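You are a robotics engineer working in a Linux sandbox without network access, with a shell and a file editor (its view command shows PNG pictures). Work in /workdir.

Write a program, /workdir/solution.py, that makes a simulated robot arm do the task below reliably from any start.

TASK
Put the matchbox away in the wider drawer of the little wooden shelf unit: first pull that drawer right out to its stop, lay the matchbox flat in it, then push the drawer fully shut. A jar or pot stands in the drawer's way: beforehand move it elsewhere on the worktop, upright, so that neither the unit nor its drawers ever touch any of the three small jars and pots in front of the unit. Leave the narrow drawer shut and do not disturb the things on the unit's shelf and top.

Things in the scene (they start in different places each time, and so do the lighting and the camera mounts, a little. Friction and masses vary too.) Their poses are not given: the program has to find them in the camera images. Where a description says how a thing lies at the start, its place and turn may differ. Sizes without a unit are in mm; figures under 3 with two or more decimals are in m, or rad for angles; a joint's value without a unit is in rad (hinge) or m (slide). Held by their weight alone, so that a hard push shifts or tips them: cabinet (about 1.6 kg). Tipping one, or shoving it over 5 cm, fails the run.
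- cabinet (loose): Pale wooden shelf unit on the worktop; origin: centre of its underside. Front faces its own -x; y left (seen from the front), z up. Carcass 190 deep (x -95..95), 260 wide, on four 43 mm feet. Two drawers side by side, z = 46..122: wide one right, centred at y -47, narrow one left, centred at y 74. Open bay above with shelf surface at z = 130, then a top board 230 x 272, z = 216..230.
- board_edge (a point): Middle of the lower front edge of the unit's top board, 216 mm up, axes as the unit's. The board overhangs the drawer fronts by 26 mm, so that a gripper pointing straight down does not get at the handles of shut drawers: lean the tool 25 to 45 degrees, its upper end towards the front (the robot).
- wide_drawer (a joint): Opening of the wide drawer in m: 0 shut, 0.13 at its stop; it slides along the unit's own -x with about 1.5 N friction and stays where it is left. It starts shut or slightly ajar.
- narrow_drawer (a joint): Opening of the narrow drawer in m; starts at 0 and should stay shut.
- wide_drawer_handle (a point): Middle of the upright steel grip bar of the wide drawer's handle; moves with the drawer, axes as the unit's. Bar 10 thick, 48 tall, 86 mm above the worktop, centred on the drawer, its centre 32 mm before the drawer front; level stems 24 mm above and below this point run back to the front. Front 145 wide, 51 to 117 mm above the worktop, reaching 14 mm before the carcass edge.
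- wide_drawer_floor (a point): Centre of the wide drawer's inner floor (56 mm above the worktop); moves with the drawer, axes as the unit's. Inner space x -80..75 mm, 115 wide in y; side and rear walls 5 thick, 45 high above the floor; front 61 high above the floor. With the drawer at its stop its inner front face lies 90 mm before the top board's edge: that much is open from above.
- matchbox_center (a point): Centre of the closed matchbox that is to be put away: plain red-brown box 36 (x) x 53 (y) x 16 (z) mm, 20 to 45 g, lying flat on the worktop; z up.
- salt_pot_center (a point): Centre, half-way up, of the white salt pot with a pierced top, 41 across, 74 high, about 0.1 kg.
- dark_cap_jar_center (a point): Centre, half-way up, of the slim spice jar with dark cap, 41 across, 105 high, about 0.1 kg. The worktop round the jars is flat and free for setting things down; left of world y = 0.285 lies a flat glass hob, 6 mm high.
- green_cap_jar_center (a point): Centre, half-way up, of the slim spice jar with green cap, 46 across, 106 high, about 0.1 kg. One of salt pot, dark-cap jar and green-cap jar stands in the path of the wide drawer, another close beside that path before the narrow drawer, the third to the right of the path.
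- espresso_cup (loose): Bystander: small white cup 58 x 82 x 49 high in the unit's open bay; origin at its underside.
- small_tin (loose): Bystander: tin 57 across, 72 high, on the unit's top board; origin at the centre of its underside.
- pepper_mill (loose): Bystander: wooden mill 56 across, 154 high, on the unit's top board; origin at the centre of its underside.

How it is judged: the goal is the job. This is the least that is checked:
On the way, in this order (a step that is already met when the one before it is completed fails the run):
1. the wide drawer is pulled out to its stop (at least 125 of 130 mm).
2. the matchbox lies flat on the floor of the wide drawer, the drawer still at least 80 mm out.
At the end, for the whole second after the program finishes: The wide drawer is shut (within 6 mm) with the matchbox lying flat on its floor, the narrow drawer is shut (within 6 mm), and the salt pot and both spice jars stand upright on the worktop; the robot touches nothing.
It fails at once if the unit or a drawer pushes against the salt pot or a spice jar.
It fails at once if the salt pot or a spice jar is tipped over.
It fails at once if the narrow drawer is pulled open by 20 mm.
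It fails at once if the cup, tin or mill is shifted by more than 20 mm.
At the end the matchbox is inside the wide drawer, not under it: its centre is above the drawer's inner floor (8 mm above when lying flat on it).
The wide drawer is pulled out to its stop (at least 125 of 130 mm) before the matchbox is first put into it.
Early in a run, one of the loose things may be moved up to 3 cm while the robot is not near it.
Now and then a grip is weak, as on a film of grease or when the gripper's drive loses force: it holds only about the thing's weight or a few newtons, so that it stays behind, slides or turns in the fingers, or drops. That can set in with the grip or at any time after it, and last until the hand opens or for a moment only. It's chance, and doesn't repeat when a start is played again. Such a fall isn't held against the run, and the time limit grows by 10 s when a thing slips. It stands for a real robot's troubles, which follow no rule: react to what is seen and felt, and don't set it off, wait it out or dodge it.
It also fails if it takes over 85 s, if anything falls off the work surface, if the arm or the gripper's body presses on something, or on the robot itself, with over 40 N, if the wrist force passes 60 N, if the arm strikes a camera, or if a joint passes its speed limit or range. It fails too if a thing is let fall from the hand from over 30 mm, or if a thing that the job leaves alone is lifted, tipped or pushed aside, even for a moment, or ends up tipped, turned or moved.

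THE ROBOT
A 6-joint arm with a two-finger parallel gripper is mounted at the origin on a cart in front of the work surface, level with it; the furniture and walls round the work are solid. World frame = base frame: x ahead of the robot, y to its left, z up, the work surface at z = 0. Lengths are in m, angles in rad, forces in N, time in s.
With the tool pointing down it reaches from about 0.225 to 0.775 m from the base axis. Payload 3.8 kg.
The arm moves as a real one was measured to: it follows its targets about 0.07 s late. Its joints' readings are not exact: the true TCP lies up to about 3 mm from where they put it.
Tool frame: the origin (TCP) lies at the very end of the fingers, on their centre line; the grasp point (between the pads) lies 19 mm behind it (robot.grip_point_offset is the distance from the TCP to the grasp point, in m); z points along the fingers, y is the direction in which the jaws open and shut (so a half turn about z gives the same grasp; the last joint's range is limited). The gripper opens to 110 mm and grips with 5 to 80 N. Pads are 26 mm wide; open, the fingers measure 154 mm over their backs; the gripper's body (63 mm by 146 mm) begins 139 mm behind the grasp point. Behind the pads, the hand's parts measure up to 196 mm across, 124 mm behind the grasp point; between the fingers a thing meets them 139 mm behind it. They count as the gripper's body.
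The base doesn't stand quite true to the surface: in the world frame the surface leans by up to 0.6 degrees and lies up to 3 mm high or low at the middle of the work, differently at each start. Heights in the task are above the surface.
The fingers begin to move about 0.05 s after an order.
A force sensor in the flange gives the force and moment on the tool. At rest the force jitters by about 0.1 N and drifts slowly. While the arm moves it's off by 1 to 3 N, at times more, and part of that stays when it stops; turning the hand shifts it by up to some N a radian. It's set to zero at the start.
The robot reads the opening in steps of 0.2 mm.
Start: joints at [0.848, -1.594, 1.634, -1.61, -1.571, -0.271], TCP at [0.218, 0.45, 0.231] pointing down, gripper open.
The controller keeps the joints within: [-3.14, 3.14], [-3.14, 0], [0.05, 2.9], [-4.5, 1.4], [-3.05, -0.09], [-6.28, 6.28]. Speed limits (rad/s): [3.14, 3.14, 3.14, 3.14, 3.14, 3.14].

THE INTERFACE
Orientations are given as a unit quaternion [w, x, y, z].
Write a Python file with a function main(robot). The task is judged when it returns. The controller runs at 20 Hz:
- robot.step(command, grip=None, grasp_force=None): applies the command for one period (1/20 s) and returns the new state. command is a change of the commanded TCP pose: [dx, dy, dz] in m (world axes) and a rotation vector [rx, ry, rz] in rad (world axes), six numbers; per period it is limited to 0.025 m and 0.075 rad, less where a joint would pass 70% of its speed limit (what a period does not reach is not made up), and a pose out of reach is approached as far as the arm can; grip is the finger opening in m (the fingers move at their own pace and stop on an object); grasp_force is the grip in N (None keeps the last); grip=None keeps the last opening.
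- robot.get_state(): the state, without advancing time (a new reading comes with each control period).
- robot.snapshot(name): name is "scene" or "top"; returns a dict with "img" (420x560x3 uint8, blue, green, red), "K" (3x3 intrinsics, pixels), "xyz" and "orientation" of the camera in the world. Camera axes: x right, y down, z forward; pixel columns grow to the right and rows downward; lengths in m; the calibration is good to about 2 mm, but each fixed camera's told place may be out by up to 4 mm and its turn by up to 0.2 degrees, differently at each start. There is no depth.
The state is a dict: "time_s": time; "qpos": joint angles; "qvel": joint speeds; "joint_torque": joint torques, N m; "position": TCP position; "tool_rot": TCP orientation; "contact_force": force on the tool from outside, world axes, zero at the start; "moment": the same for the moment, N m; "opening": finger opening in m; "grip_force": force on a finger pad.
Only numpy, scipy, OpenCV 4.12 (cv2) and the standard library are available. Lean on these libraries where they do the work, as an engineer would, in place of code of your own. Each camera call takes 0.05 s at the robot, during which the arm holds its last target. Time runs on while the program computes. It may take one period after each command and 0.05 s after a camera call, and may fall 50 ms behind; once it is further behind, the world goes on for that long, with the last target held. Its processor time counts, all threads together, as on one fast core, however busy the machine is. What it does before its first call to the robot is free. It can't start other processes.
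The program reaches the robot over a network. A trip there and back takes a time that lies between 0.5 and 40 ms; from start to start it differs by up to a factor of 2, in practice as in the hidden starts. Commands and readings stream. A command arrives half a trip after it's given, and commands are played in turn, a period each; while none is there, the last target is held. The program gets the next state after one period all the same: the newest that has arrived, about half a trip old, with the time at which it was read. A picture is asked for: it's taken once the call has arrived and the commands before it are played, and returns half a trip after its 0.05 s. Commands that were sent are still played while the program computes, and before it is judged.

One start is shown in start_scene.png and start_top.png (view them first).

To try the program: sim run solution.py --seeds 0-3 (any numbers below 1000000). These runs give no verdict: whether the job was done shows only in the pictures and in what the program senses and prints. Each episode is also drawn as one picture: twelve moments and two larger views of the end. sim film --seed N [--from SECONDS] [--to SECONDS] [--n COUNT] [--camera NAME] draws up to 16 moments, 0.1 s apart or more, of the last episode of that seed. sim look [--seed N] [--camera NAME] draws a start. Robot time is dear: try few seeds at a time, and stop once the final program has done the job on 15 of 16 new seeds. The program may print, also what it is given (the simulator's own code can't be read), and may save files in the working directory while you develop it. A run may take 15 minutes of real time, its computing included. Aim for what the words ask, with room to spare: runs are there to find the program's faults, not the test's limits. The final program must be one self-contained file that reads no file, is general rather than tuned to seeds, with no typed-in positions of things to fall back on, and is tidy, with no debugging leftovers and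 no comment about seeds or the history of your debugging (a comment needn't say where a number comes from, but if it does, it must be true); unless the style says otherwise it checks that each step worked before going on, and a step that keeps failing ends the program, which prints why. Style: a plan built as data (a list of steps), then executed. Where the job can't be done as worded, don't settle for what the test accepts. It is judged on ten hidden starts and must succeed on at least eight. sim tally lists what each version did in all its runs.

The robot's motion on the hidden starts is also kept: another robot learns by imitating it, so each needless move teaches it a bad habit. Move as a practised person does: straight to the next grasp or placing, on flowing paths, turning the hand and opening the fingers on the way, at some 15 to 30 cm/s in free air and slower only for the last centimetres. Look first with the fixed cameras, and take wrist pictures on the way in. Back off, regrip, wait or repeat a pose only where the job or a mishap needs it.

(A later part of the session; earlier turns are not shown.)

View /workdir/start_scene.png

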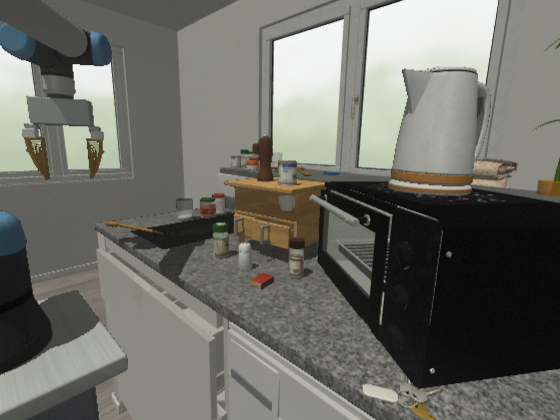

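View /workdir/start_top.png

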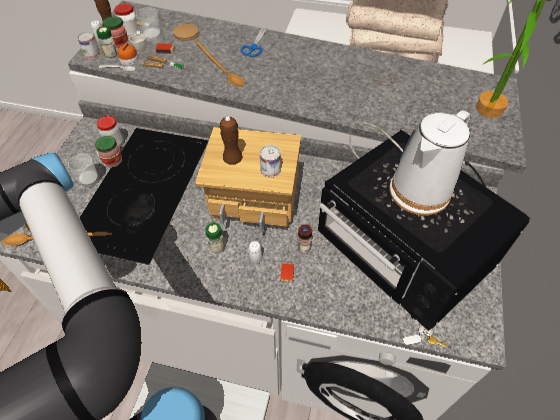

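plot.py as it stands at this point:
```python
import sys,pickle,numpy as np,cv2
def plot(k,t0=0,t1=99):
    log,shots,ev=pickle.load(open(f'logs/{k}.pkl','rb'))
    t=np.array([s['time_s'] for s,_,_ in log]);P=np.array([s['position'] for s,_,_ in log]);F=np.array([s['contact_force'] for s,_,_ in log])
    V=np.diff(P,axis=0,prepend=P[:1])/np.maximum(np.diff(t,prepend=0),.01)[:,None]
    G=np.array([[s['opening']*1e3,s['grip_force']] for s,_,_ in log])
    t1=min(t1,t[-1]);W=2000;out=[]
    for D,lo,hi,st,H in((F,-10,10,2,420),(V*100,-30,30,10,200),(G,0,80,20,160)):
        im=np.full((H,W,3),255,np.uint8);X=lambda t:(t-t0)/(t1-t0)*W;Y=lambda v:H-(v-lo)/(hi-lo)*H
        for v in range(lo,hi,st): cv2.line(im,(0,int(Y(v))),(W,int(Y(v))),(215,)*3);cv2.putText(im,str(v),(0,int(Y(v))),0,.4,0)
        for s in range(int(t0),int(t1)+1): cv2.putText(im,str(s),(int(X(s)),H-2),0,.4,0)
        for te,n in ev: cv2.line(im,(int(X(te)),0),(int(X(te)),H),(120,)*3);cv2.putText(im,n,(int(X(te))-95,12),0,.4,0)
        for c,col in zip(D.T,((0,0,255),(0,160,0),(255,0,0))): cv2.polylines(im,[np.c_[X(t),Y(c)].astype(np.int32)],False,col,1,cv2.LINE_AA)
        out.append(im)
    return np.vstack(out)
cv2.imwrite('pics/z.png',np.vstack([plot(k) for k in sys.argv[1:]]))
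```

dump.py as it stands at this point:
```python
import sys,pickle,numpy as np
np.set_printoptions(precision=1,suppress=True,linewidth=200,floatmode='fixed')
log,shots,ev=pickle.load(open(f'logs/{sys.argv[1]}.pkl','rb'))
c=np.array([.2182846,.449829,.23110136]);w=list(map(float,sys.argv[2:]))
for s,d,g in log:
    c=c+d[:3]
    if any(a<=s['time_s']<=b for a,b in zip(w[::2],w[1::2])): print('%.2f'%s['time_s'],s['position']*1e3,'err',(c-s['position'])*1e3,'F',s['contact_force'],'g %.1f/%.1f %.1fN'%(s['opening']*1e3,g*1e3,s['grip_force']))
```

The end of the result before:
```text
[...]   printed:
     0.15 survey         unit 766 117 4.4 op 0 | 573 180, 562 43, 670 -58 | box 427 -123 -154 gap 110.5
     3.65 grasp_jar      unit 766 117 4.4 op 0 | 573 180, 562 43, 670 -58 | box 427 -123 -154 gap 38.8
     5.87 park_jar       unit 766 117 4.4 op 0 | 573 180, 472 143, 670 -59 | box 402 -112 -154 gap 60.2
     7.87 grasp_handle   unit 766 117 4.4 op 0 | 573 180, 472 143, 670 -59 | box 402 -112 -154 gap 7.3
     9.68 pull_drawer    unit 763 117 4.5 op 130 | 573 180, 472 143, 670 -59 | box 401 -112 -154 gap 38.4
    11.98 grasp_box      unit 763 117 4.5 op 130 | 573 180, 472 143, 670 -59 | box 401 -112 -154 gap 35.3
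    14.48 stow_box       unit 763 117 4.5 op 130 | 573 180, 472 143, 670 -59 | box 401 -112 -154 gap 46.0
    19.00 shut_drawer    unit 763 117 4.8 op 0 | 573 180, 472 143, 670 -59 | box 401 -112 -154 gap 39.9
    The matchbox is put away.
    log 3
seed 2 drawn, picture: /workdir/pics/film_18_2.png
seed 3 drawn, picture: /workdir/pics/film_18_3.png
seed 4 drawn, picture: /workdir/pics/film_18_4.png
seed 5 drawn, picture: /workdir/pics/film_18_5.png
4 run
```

```bash
cd /workdir; python3 plot.py 4 5; python3 dump.py 4 7.9 8.4 9.0 10.6 15.4 16.0 18.6 19.6; echo; python3 dump.py 5 7.3 7.7 8.5 9.2 16.6 17.8; echo;python3 dump.py 3 7.5 7.9 8.8 9.7 17.4 18.2;
```

View /workdir/pics/z.png

View /workdir/pics/film_18_3.png

```text
7.90 [615.0 -14.3  72.2] err [ 0.0 -0.0  0.1] F [-0.3 -1.4  0.0] g 20.3/16.0 0.0N
7.95 [615.0 -14.3  72.3] err [ 0.0 -0.0  0.0] F [-0.2 -1.4 -0.2] g 18.1/14.0 0.0N
8.00 [615.0 -14.3  72.3] err [ 0.0 -0.0  0.0] F [-0.0 -1.3 -0.1] g 16.2/12.0 0.0N
8.05 [615.0 -14.3  72.3] err [ 0.0 -0.1  0.0] F [-0.4  0.3  0.1] g 14.2/10.0 1.2N
8.10 [614.9 -13.9  72.2] err [-0.5  2.1  0.1] F [-1.1  3.5  0.1] g 12.2/10.0 2.4N
8.15 [614.8 -13.2  72.2] err [-0.3  1.4  0.1] F [ 0.0 -0.9 -0.2] g 10.7/0.0 0.7N
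8.20 [614.6 -12.2  72.3] err [-0.1  0.4  0.0] F [ 0.5 -4.1 -1.2] g 8.7/0.0 3.7N
8.25 [614.5 -12.2  72.3] err [-0.0  0.4 -0.0] F [ 1.5 -4.5 -2.0] g 7.4/0.0 20.0N
8.30 [614.5 -12.1  72.3] err [-0.0  0.4 -0.0] F [ 1.4 -4.6 -1.7] g 7.4/0.0 20.0N
8.35 [614.5 -12.1  72.3] err [-1.1  0.1 -0.0] F [ 1.6 -4.5 -1.8] g 7.4/0.0 20.0N
8.40 [614.2 -12.3  72.3] err [-4.0 -0.4 -0.0] F [ 2.7 -5.1 -2.1] g 7.4/0.0 20.0N
9.00 [539.7 -26.8  71.5] err [-13.3  -3.0   0.8] F [ 3.7 -2.1 -8.7] g 7.4/0.0 20.0N
9.05 [532.5 -28.3  71.5] err [-13.3  -3.0   0.8] F [ 2.8  0.3 -9.9] g 7.4/0.0 20.0N
9.10 [525.3 -29.7  71.4] err [-13.2  -3.1   0.9] F [ 4.0 -0.5 -8.9] g 7.4/0.0 20.0N
9.15 [518.1 -31.1  71.5] err [-13.2  -3.1   0.9] F [ 3.2 -1.2 -8.8] g 7.4/0.0 20.0N
9.20 [511.0 -32.6  71.5] err [-12.1  -2.9   0.8] F [ 2.2 -0.5 -8.1] g 7.4/0.0 20.0N
9.25 [504.1 -34.0  71.5] err [-9.2 -2.3  0.9] F [ 1.4 -0.5 -7.8] g 7.4/0.0 20.0N
9.30 [498.5 -35.1  71.4] err [-5.5 -1.6  0.9] F [ 0.6 -0.9 -7.6] g 7.4/0.0 20.0N
9.35 [494.7 -35.9  71.5] err [-2.4 -0.9  0.8] F [-0.0 -0.4 -8.6] g 7.4/0.0 20.0N
9.40 [492.7 -36.3  71.5] err [-1.1 -0.7  0.8] F [ 0.7 -0.5 -8.4] g 7.4/0.0 20.0N
9.45 [491.7 -36.5  71.6] err [-0.8 -0.6  0.7] F [ 1.2 -0.8 -8.0] g 7.4/0.0 20.0N
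9.50 [490.9 -36.7  71.5] err [-0.8 -0.6  0.8] F [ 2.1 -1.1 -7.5] g 7.4/0.0 20.0N
9.55 [490.2 -36.8  71.5] err [-0.8 -0.6  0.8] F [ 1.9 -0.8 -7.6] g 7.4/0.0 20.0N
9.60 [489.5 -37.0  71.5] err [-0.8 -0.6  0.8] F [ 1.7 -0.7 -7.8] g 7.4/0.0 20.0N
9.65 [488.7 -37.1  71.5] err [-0.8 -0.6  0.8] F [ 1.9 -0.8 -8.4] g 7.4/0.0 20.0N
9.70 [488.1 -37.2  71.5] err [-0.9 -0.6  0.8] F [ 3.1 -0.4 -8.1] g 7.4/0.0 20.0N
9.75 [487.4 -37.3  71.6] err [-0.9 -0.6  0.7] F [ 3.7 -0.5 -8.0] g 7.4/0.0 20.0N
9.80 [486.7 -37.5  71.5] err [-0.9 -0.7  0.8] F [ 3.1 -0.3 -8.3] g 7.4/0.0 20.0N
9.85 [486.0 -37.6  71.5] err [-0.9 -0.6  0.8] F [ 3.3 -0.5 -8.5] g 7.4/0.0 20.0N
9.90 [485.2 -37.8  71.5] err [-0.9 -0.6  0.8] F [ 3.2 -0.6 -8.1] g 7.4/0.0 20.0N
9.95 [484.5 -37.9  71.5] err [-0.9 -0.7  0.8] F [ 3.4 -0.5 -7.9] g 7.4/0.0 20.0N
10.00 [483.8 -38.1  71.5] err [-0.9 -0.6  0.8] F [ 3.2 -0.3 -8.6] g 7.4/0.0 20.0N
10.05 [483.1 -38.2  71.5] err [-0.9 -0.6  0.8] F [ 3.2  0.2 -8.7] g 7.4/0.0 20.0N
10.10 [482.4 -38.4  71.5] err [-0.9 -0.6  0.8] F [ 3.7  0.2 -8.7] g 7.4/0.0 20.0N
10.15 [481.7 -38.5  71.5] err [-0.7 -0.6  0.8] F [ 3.2 -0.4 -8.6] g 7.4/0.0 20.0N
10.20 [481.0 -38.7  71.5] err [-0.4 -0.5  0.8] F [ 2.9 -0.6 -8.3] g 7.4/0.0 20.0N
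10.25 [480.5 -38.8  71.5] err [-0.2 -0.5  0.8] F [ 3.0 -1.0 -8.9] g 7.4/0.0 20.0N
10.30 [480.1 -38.8  71.5] err [ 0.4  0.1 -0.0] F [ 2.9 -1.1 -8.4] g 7.4/40.0 20.0N
10.52 [480.5 -38.8  71.5] err [ 0.0 -0.0  0.0] F [-0.3 -1.5 -0.5] g 38.4/40.0 0.0N
10.57 [480.5 -38.7  71.5] err [ 0.0 -0.0  2.0] F [-0.2 -1.2 -0.6] g 39.4/40.0 0.0N
15.42 [577.3 -19.4  73.3] err [ 0.2 -0.1 -7.4] F [ 0.7 -0.6 -1.9] g 52.3/0.0 15.0N
15.47 [577.2 -19.4  68.5] err [ 0.4 -0.1 -3.5] F [ 0.3 -1.2 -2.2] g 52.3/0.0 15.0N
15.52 [577.2 -19.4  65.9] err [ 0.3 -0.1 -1.7] F [ 1.0 -1.2 -1.5] g 52.3/0.0 15.0N
15.57 [577.3 -19.4  64.7] err [ 0.2 -0.1 -1.2] F [ 0.4 -1.8 -0.8] g 52.3/0.0 15.0N
15.62 [577.4 -19.5  64.0] err [ 0.1 -0.0 -1.3] F [ 0.5 -0.9  0.1] g 52.3/0.0 15.0N
15.67 [577.5 -19.5  63.3] err [ 0.1 -0.0 -1.3] F [ 1.3 -0.9  0.4] g 52.3/0.0 15.0N
15.72 [577.5 -19.5  62.6] err [ 0.0 -0.0 -1.4] F [ 0.4 -1.4  1.5] g 52.3/0.0 15.0N
15.77 [577.7 -19.5  62.2] err [-0.2  0.0 -1.7] F [-0.3 -0.5  5.8] g 52.3/0.0 15.0N
15.82 [578.0 -19.5  61.9] err [-0.3 -0.0  1.3] F [-1.1  0.0  9.9] g 52.3/58.0 15.0N
15.87 [577.9 -19.5  62.0] err [-0.2 -0.0  1.2] F [ 1.0 -1.9  1.6] g 53.8/58.0 3.1N
15.92 [577.8 -19.5  62.8] err [-0.1  0.0  0.3] F [ 0.4 -1.7  0.3] g 56.4/58.0 0.0N
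15.97 [577.8 -19.5  63.2] err [-0.1  0.0  2.1] F [ 0.6 -1.9  0.5] g 57.4/58.0 0.0N
18.62 [616.0 -12.0  89.5] err [1.4 0.3 0.0] F [-0.9 -1.5  0.6] g 39.9/40.0 0.8N
18.67 [616.7 -11.8  89.5] err [1.5 0.3 0.0] F [-1.9 -1.1  0.6] g 39.9/40.0 0.8N
18.72 [617.4 -11.7  89.4] err [1.5 0.3 0.0] F [-1.9 -1.4  0.6] g 39.9/40.0 0.8N
18.77 [618.2 -11.5  89.5] err [ 1.4  0.3 -0.0] F [-2.0 -1.3  0.7] g 39.9/40.0 0.8N
18.82 [618.9 -11.4  89.5] err [ 1.4  0.3 -0.0] F [-1.3 -1.6  0.5] g 39.9/40.0 0.8N
18.87 [619.6 -11.3  89.5] err [ 1.4  0.3 -0.0] F [-1.8 -1.4  1.0] g 39.9/40.0 0.8N
18.92 [620.4 -11.1  89.5] err [ 1.4  0.3 -0.0] F [-1.4 -1.7  1.3] g 39.9/40.0 0.8N
18.97 [621.1 -11.0  89.5] err [ 1.4  0.3 -0.0] F [-1.5 -1.3  1.1] g 39.9/40.0 0.8N
19.02 [621.8 -10.8  89.5] err [ 1.4  0.3 -0.0] F [-1.9 -1.6  0.8] g 39.9/40.0 0.8N
19.07 [622.5 -10.7  89.5] err [ 1.4  0.3 -0.0] F [-1.2 -2.1  0.7] g 39.9/40.0 0.8N
19.12 [623.3 -10.5  89.5] err [ 1.4  0.3 -0.0] F [-1.9 -1.8  0.9] g 39.9/40.0 0.8N
19.17 [624.0 -10.4  89.5] err [ 1.4  0.3 -0.0] F [-1.4 -2.2  0.5] g 39.9/40.0 0.8N
19.22 [624.7 -10.2  89.5] err [ 1.4  0.3 -0.0] F [-2.0 -2.0  1.0] g 39.9/40.0 0.8N
19.27 [625.4 -10.1  89.5] err [ 1.4  0.3 -0.0] F [-2.4 -2.1  1.9] g 39.9/40.0 0.8N
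19.32 [626.2 -10.0  89.5] err [ 1.4  0.3 -0.0] F [-2.0 -2.4  1.4] g 39.9/40.0 1.1N
19.37 [626.8  -9.9  89.4] err [1.5 0.4 0.1] F [-5.9 -2.7  2.8] g 39.9/40.0 2.7N
19.42 [627.4  -9.8  89.3] err [-0.6 -0.1  0.1] F [-6.4 -3.7  3.6] g 39.9/40.0 3.1N
19.47 [627.6  -9.9  89.4] err [-2.2 -0.3  0.3] F [-2.6 -2.4  2.0] g 39.9/40.0 1.7N
19.52 [626.6 -10.0  89.5] err [-3.9 -0.7  1.0] F [ 0.1 -2.2 -0.2] g 39.9/40.0 0.2N
19.57 [624.9 -10.2  89.8] err [-7.2 -1.4  2.3] F [ 1.3 -1.0  0.0] g 39.9/40.0 0.0N

7.31 [619.6  34.3  73.8] err [ 0.0 -0.0  0.1] F [ 0.6  3.7 -1.0] g 17.8/14.0 0.0N
7.36 [619.6  34.3  73.9] err [ 0.0 -0.0  0.0] F [ 0.4  3.9 -1.2] g 15.8/12.0 0.0N
7.41 [619.6  34.5  73.8] err [ 0.0 -0.2  0.0] F [ 0.2  7.5 -1.6] g 13.9/10.0 1.9N
7.46 [619.5  34.8  73.8] err [0.0 1.9 0.0] F [ 0.4  7.3 -1.4] g 11.9/10.0 1.7N
7.51 [619.6  35.5  73.9] err [-0.0  1.2  0.0] F [ 0.1  4.3 -1.7] g 10.7/0.0 0.3N
7.56 [619.5  36.3  73.9] err [ 0.0  0.4 -0.0] F [-0.6  0.2 -1.5] g 7.4/0.0 12.9N
7.61 [619.5  36.3  73.9] err [0.0 0.4 0.0] F [-0.9  0.8 -1.6] g 6.4/0.0 20.0N
7.66 [619.5  36.3  73.9] err [0.0 0.4 0.0] F [-0.8  0.8 -1.3] g 6.4/0.0 20.0N
8.51 [518.2  35.9  74.1] err [-11.0   0.2  -0.2] F [-0.3  2.3 -2.6] g 6.4/0.0 20.0N
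8.56 [511.8  35.9  74.1] err [-7.6  0.2 -0.2] F [-0.6  1.6 -1.8] g 6.4/0.0 20.0N
8.61 [507.1  35.9  74.1] err [-4.0  0.2 -0.2] F [ 0.2  1.1 -1.7] g 6.4/0.0 20.0N
8.66 [504.5  35.9  74.1] err [-2.1  0.2 -0.3] F [ 1.4  1.3 -1.1] g 6.4/0.0 20.0N
8.71 [503.3  35.8  74.2] err [-1.6  0.2 -0.3] F [ 1.7  2.2 -1.4] g 6.4/0.0 20.0N
8.76 [502.4  35.8  74.2] err [-1.5  0.2 -0.3] F [ 1.7  2.0 -1.5] g 6.4/0.0 20.0N
8.81 [501.7  35.8  74.2] err [-1.6  0.2 -0.3] F [ 1.7  1.6 -0.7] g 6.4/0.0 20.0N
8.86 [501.0  35.8  74.2] err [-1.6  0.2 -0.3] F [ 1.5  1.3 -0.8] g 6.4/0.0 20.0N
8.91 [500.3  36.0  74.2] err [-1.7  0.1 -0.4] F [ 5.0  4.1 -1.7] g 6.4/0.0 20.0N
8.96 [499.6  36.1  74.2] err [ 0.7 -0.1  0.0] F [ 4.3  3.8 -1.5] g 6.4/40.0 20.0N
9.16 [500.3  36.0  74.3] err [-0.0 -0.0 -0.0] F [-0.1  3.4 -1.3] g 37.9/40.0 0.0N
16.61 [636.3  36.9  90.8] err [ 1.5 -0.1  0.2] F [-1.2  4.2 -1.7] g 39.9/40.0 0.8N
16.66 [637.0  36.9  90.8] err [ 1.5 -0.2  0.2] F [-1.6  4.6 -1.8] g 39.9/40.0 0.8N
16.71 [637.8  36.9  90.8] err [ 1.5 -0.1  0.2] F [-1.5  4.3 -1.5] g 39.9/40.0 0.8N
16.76 [638.5  36.9  90.8] err [ 1.5 -0.2  0.2] F [-1.6  4.6 -1.8] g 39.9/40.0 0.8N
16.81 [639.3  36.9  90.8] err [ 1.5 -0.2  0.2] F [-2.2  4.4 -1.4] g 39.9/40.0 0.8N
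16.86 [640.0  36.9  90.8] err [ 1.5 -0.1  0.2] F [-1.9  4.6 -1.6] g 39.9/40.0 0.8N
16.91 [640.7  36.9  90.8] err [ 1.5 -0.2  0.2] F [-2.5  4.1 -1.4] g 39.9/40.0 0.8N
16.96 [641.5  36.9  90.8] err [ 1.5 -0.1  0.2] F [-2.6  4.4 -1.1] g 39.9/40.0 0.8N
17.01 [642.2  36.9  90.8] err [ 1.5 -0.2  0.2] F [-2.2  4.4 -1.4] g 39.9/40.0 0.8N
17.06 [643.0  36.9  90.8] err [ 1.5 -0.2  0.2] F [-2.3  4.9 -1.7] g 39.9/40.0 0.8N
17.11 [643.7  36.9  90.8] err [ 1.5 -0.2  0.2] F [-2.6  4.7 -1.5] g 39.9/40.0 0.8N
17.16 [644.4  36.9  90.8] err [ 1.5 -0.2  0.2] F [-2.7  4.7 -1.3] g 39.9/40.0 0.8N
17.21 [645.2  36.9  90.8] err [ 1.5 -0.2  0.2] F [-2.3  4.4 -1.2] g 39.9/40.0 0.8N
17.26 [645.9  36.9  90.8] err [ 1.5 -0.2  0.2] F [-1.9  4.1 -1.7] g 39.9/40.0 0.8N
17.31 [646.7  37.0  90.8] err [ 1.5 -0.2  0.2] F [-2.6  4.7 -1.3] g 39.9/40.0 0.8N
17.36 [647.4  37.0  90.8] err [ 1.5 -0.2  0.2] F [-2.0  5.1 -1.4] g 39.9/40.0 0.8N
17.41 [648.1  37.0  90.8] err [ 1.5 -0.2  0.2] F [-1.8  4.4 -1.6] g 39.9/40.0 0.8N
17.46 [648.9  37.0  90.8] err [ 1.3 -0.2  0.2] F [-1.5  4.1 -1.8] g 39.9/40.0 0.8N
17.51 [649.6  37.0  90.8] err [ 1.0 -0.2  0.2] F [-1.2  5.1 -1.4] g 39.9/40.0 0.8N
17.56 [650.1  37.0  90.8] err [ 0.9 -0.2  0.2] F [-1.6  5.4 -1.4] g 39.9/40.0 0.9N
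17.61 [650.4  37.0  90.8] err [-0.3 -0.0  0.1] F [-2.0  5.2 -1.2] g 39.9/40.0 1.2N
17.66 [650.3  37.0  90.7] err [-1.7 -0.1  0.5] F [-1.1  5.2 -1.4] g 39.9/40.0 1.0N
17.71 [649.5  37.0  90.8] err [-3.5 -0.1  1.2] F [ 0.2  5.1 -1.9] g 39.9/40.0 0.4N
17.76 [647.6  37.0  91.2] err [-6.9 -0.1  2.2] F [ 2.6  3.9 -1.6] g 39.9/40.0 0.0N

7.52 [635.5  59.5  73.3] err [ 0.0 -0.0  0.1] F [-0.2 -1.0  0.1] g 18.1/14.0 0.0N
7.57 [635.5  59.5  73.3] err [-0.0 -0.0  0.0] F [-0.3 -1.2  0.2] g 16.2/12.0 0.0N
7.62 [635.5  59.7  73.3] err [ 0.0 -0.2  0.0] F [-0.7  1.6 -0.1] g 14.2/10.0 1.8N
7.67 [635.5  60.1  73.3] err [-0.1  2.0  0.0] F [-0.4  3.9 -0.1] g 12.2/10.0 2.3N
7.72 [635.5  60.6  73.3] err [-0.1  1.4  0.0] F [ 0.1 -0.4 -0.1] g 10.7/0.0 0.8N
7.77 [635.4  61.7  73.4] err [-0.0  0.4  0.0] F [ 0.4 -2.0  0.2] g 8.7/0.0 3.1N
7.82 [635.4  61.7  73.4] err [-0.0  0.4 -0.0] F [ 0.1 -4.3 -0.4] g 7.3/0.0 20.0N
7.87 [635.4  61.7  73.4] err [-0.0  0.4 -0.0] F [ 0.1 -4.1 -0.1] g 7.3/0.0 20.0N
8.82 [523.5  53.5  73.0] err [-9.9 -0.7  0.3] F [ 1.8 -1.7 -2.8] g 7.3/0.0 20.0N
8.87 [517.7  53.1  73.0] err [-6.0 -0.4  0.3] F [ 2.3 -2.5 -3.2] g 7.3/0.0 20.0N
8.92 [513.8  52.8  73.0] err [-2.8 -0.2  0.3] F [ 1.2 -2.1 -3.8] g 7.3/0.0 20.0N
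8.97 [511.7  52.6  73.1] err [-1.5 -0.1  0.3] F [ 1.4 -2.2 -3.8] g 7.3/0.0 20.0N
9.02 [510.7  52.5  73.1] err [-1.2 -0.0  0.2] F [ 1.4 -1.9 -3.7] g 7.3/0.0 20.0N
9.07 [510.0  52.4  73.1] err [-1.2 -0.0  0.3] F [ 2.0 -1.9 -3.2] g 7.3/0.0 20.0N
9.12 [509.2  52.4  73.1] err [-1.2 -0.0  0.3] F [ 2.2 -1.2 -2.5] g 7.3/0.0 20.0N
9.17 [508.5  52.3  73.1] err [-1.2  0.0  0.3] F [ 2.3 -1.5 -2.0] g 7.3/0.0 20.0N
9.22 [507.8  52.3  73.1] err [-1.2  0.0  0.3] F [ 2.4 -1.9 -2.9] g 7.3/0.0 20.0N
9.27 [507.1  52.2  73.1] err [-1.2  0.0  0.3] F [ 2.6 -1.9 -2.1] g 7.3/0.0 20.0N
9.32 [506.4  52.1  73.1] err [-1.2  0.0  0.3] F [ 2.3 -2.2 -2.1] g 7.3/0.0 20.0N
9.37 [505.6  52.1  73.1] err [-1.2  0.0  0.3] F [ 3.9 -2.3 -3.6] g 7.3/0.0 20.0N
9.42 [504.9  52.2  73.1] err [-1.3 -0.2  0.3] F [ 4.5  0.1 -3.8] g 7.3/0.0 20.0N
9.47 [504.2  52.2  73.1] err [ 0.7 -0.0 -0.0] F [ 4.2 -0.0 -4.4] g 7.3/40.0 20.0N
9.68 [504.9  52.2  73.1] err [ 0.0 -0.0  0.0] F [ 0.4 -1.2  0.7] g 38.4/40.0 0.0N
17.43 [646.3  63.3  90.5] err [1.5 0.0 0.1] F [-1.8 -0.6  1.1] g 39.9/40.0 0.8N
17.48 [647.1  63.3  90.5] err [1.5 0.0 0.0] F [-1.9 -1.1  0.4] g 39.9/40.0 0.8N
17.53 [647.8  63.4  90.5] err [1.5 0.0 0.0] F [-1.6 -0.7  0.5] g 39.9/40.0 0.8N
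17.58 [648.6  63.4  90.5] err [1.5 0.0 0.0] F [-1.8 -0.9  0.8] g 39.9/40.0 0.8N
17.63 [649.3  63.5  90.5] err [1.5 0.0 0.0] F [-2.1 -0.8  0.6] g 39.9/40.0 0.8N
17.68 [650.0  63.6  90.5] err [1.5 0.0 0.0] F [-2.2 -0.7  0.1] g 39.9/40.0 0.8N
17.73 [650.8  63.6  90.5] err [1.5 0.0 0.0] F [-1.4 -0.6  0.6] g 39.9/40.0 0.8N
17.78 [651.5  63.7  90.5] err [1.5 0.0 0.0] F [-1.5 -0.5  0.0] g 39.9/40.0 0.8N
17.83 [652.3  63.8  90.5] err [1.5 0.0 0.0] F [-2.0 -0.7 -0.1] g 39.9/40.0 0.8N
17.88 [653.0  63.8  90.5] err [1.5 0.0 0.0] F [-1.4 -1.3  0.3] g 39.9/40.0 0.8N
17.93 [653.7  63.9  90.5] err [1.5 0.0 0.0] F [-1.3 -1.3  0.5] g 39.9/40.0 0.8N
17.98 [654.5  63.9  90.5] err [1.5 0.0 0.0] F [-1.2 -0.3  0.2] g 39.9/40.0 0.8N
18.03 [655.2  64.0  90.5] err [1.5 0.0 0.0] F [-2.6 -0.4  1.8] g 39.9/40.0 1.5N
18.08 [655.8  64.1  90.4] err [-0.6 -0.1  0.1] F [-5.9 -1.1  2.6] g 39.9/40.0 3.2N
18.13 [655.9  64.0  90.4] err [-2.1 -0.1  0.5] F [-2.8 -1.8  1.8] g 39.9/40.0 1.8N
18.18 [655.0  63.9  90.5] err [-3.9 -0.3  1.1] F [-0.3 -1.1  0.8] g 39.9/40.0 0.3N
```

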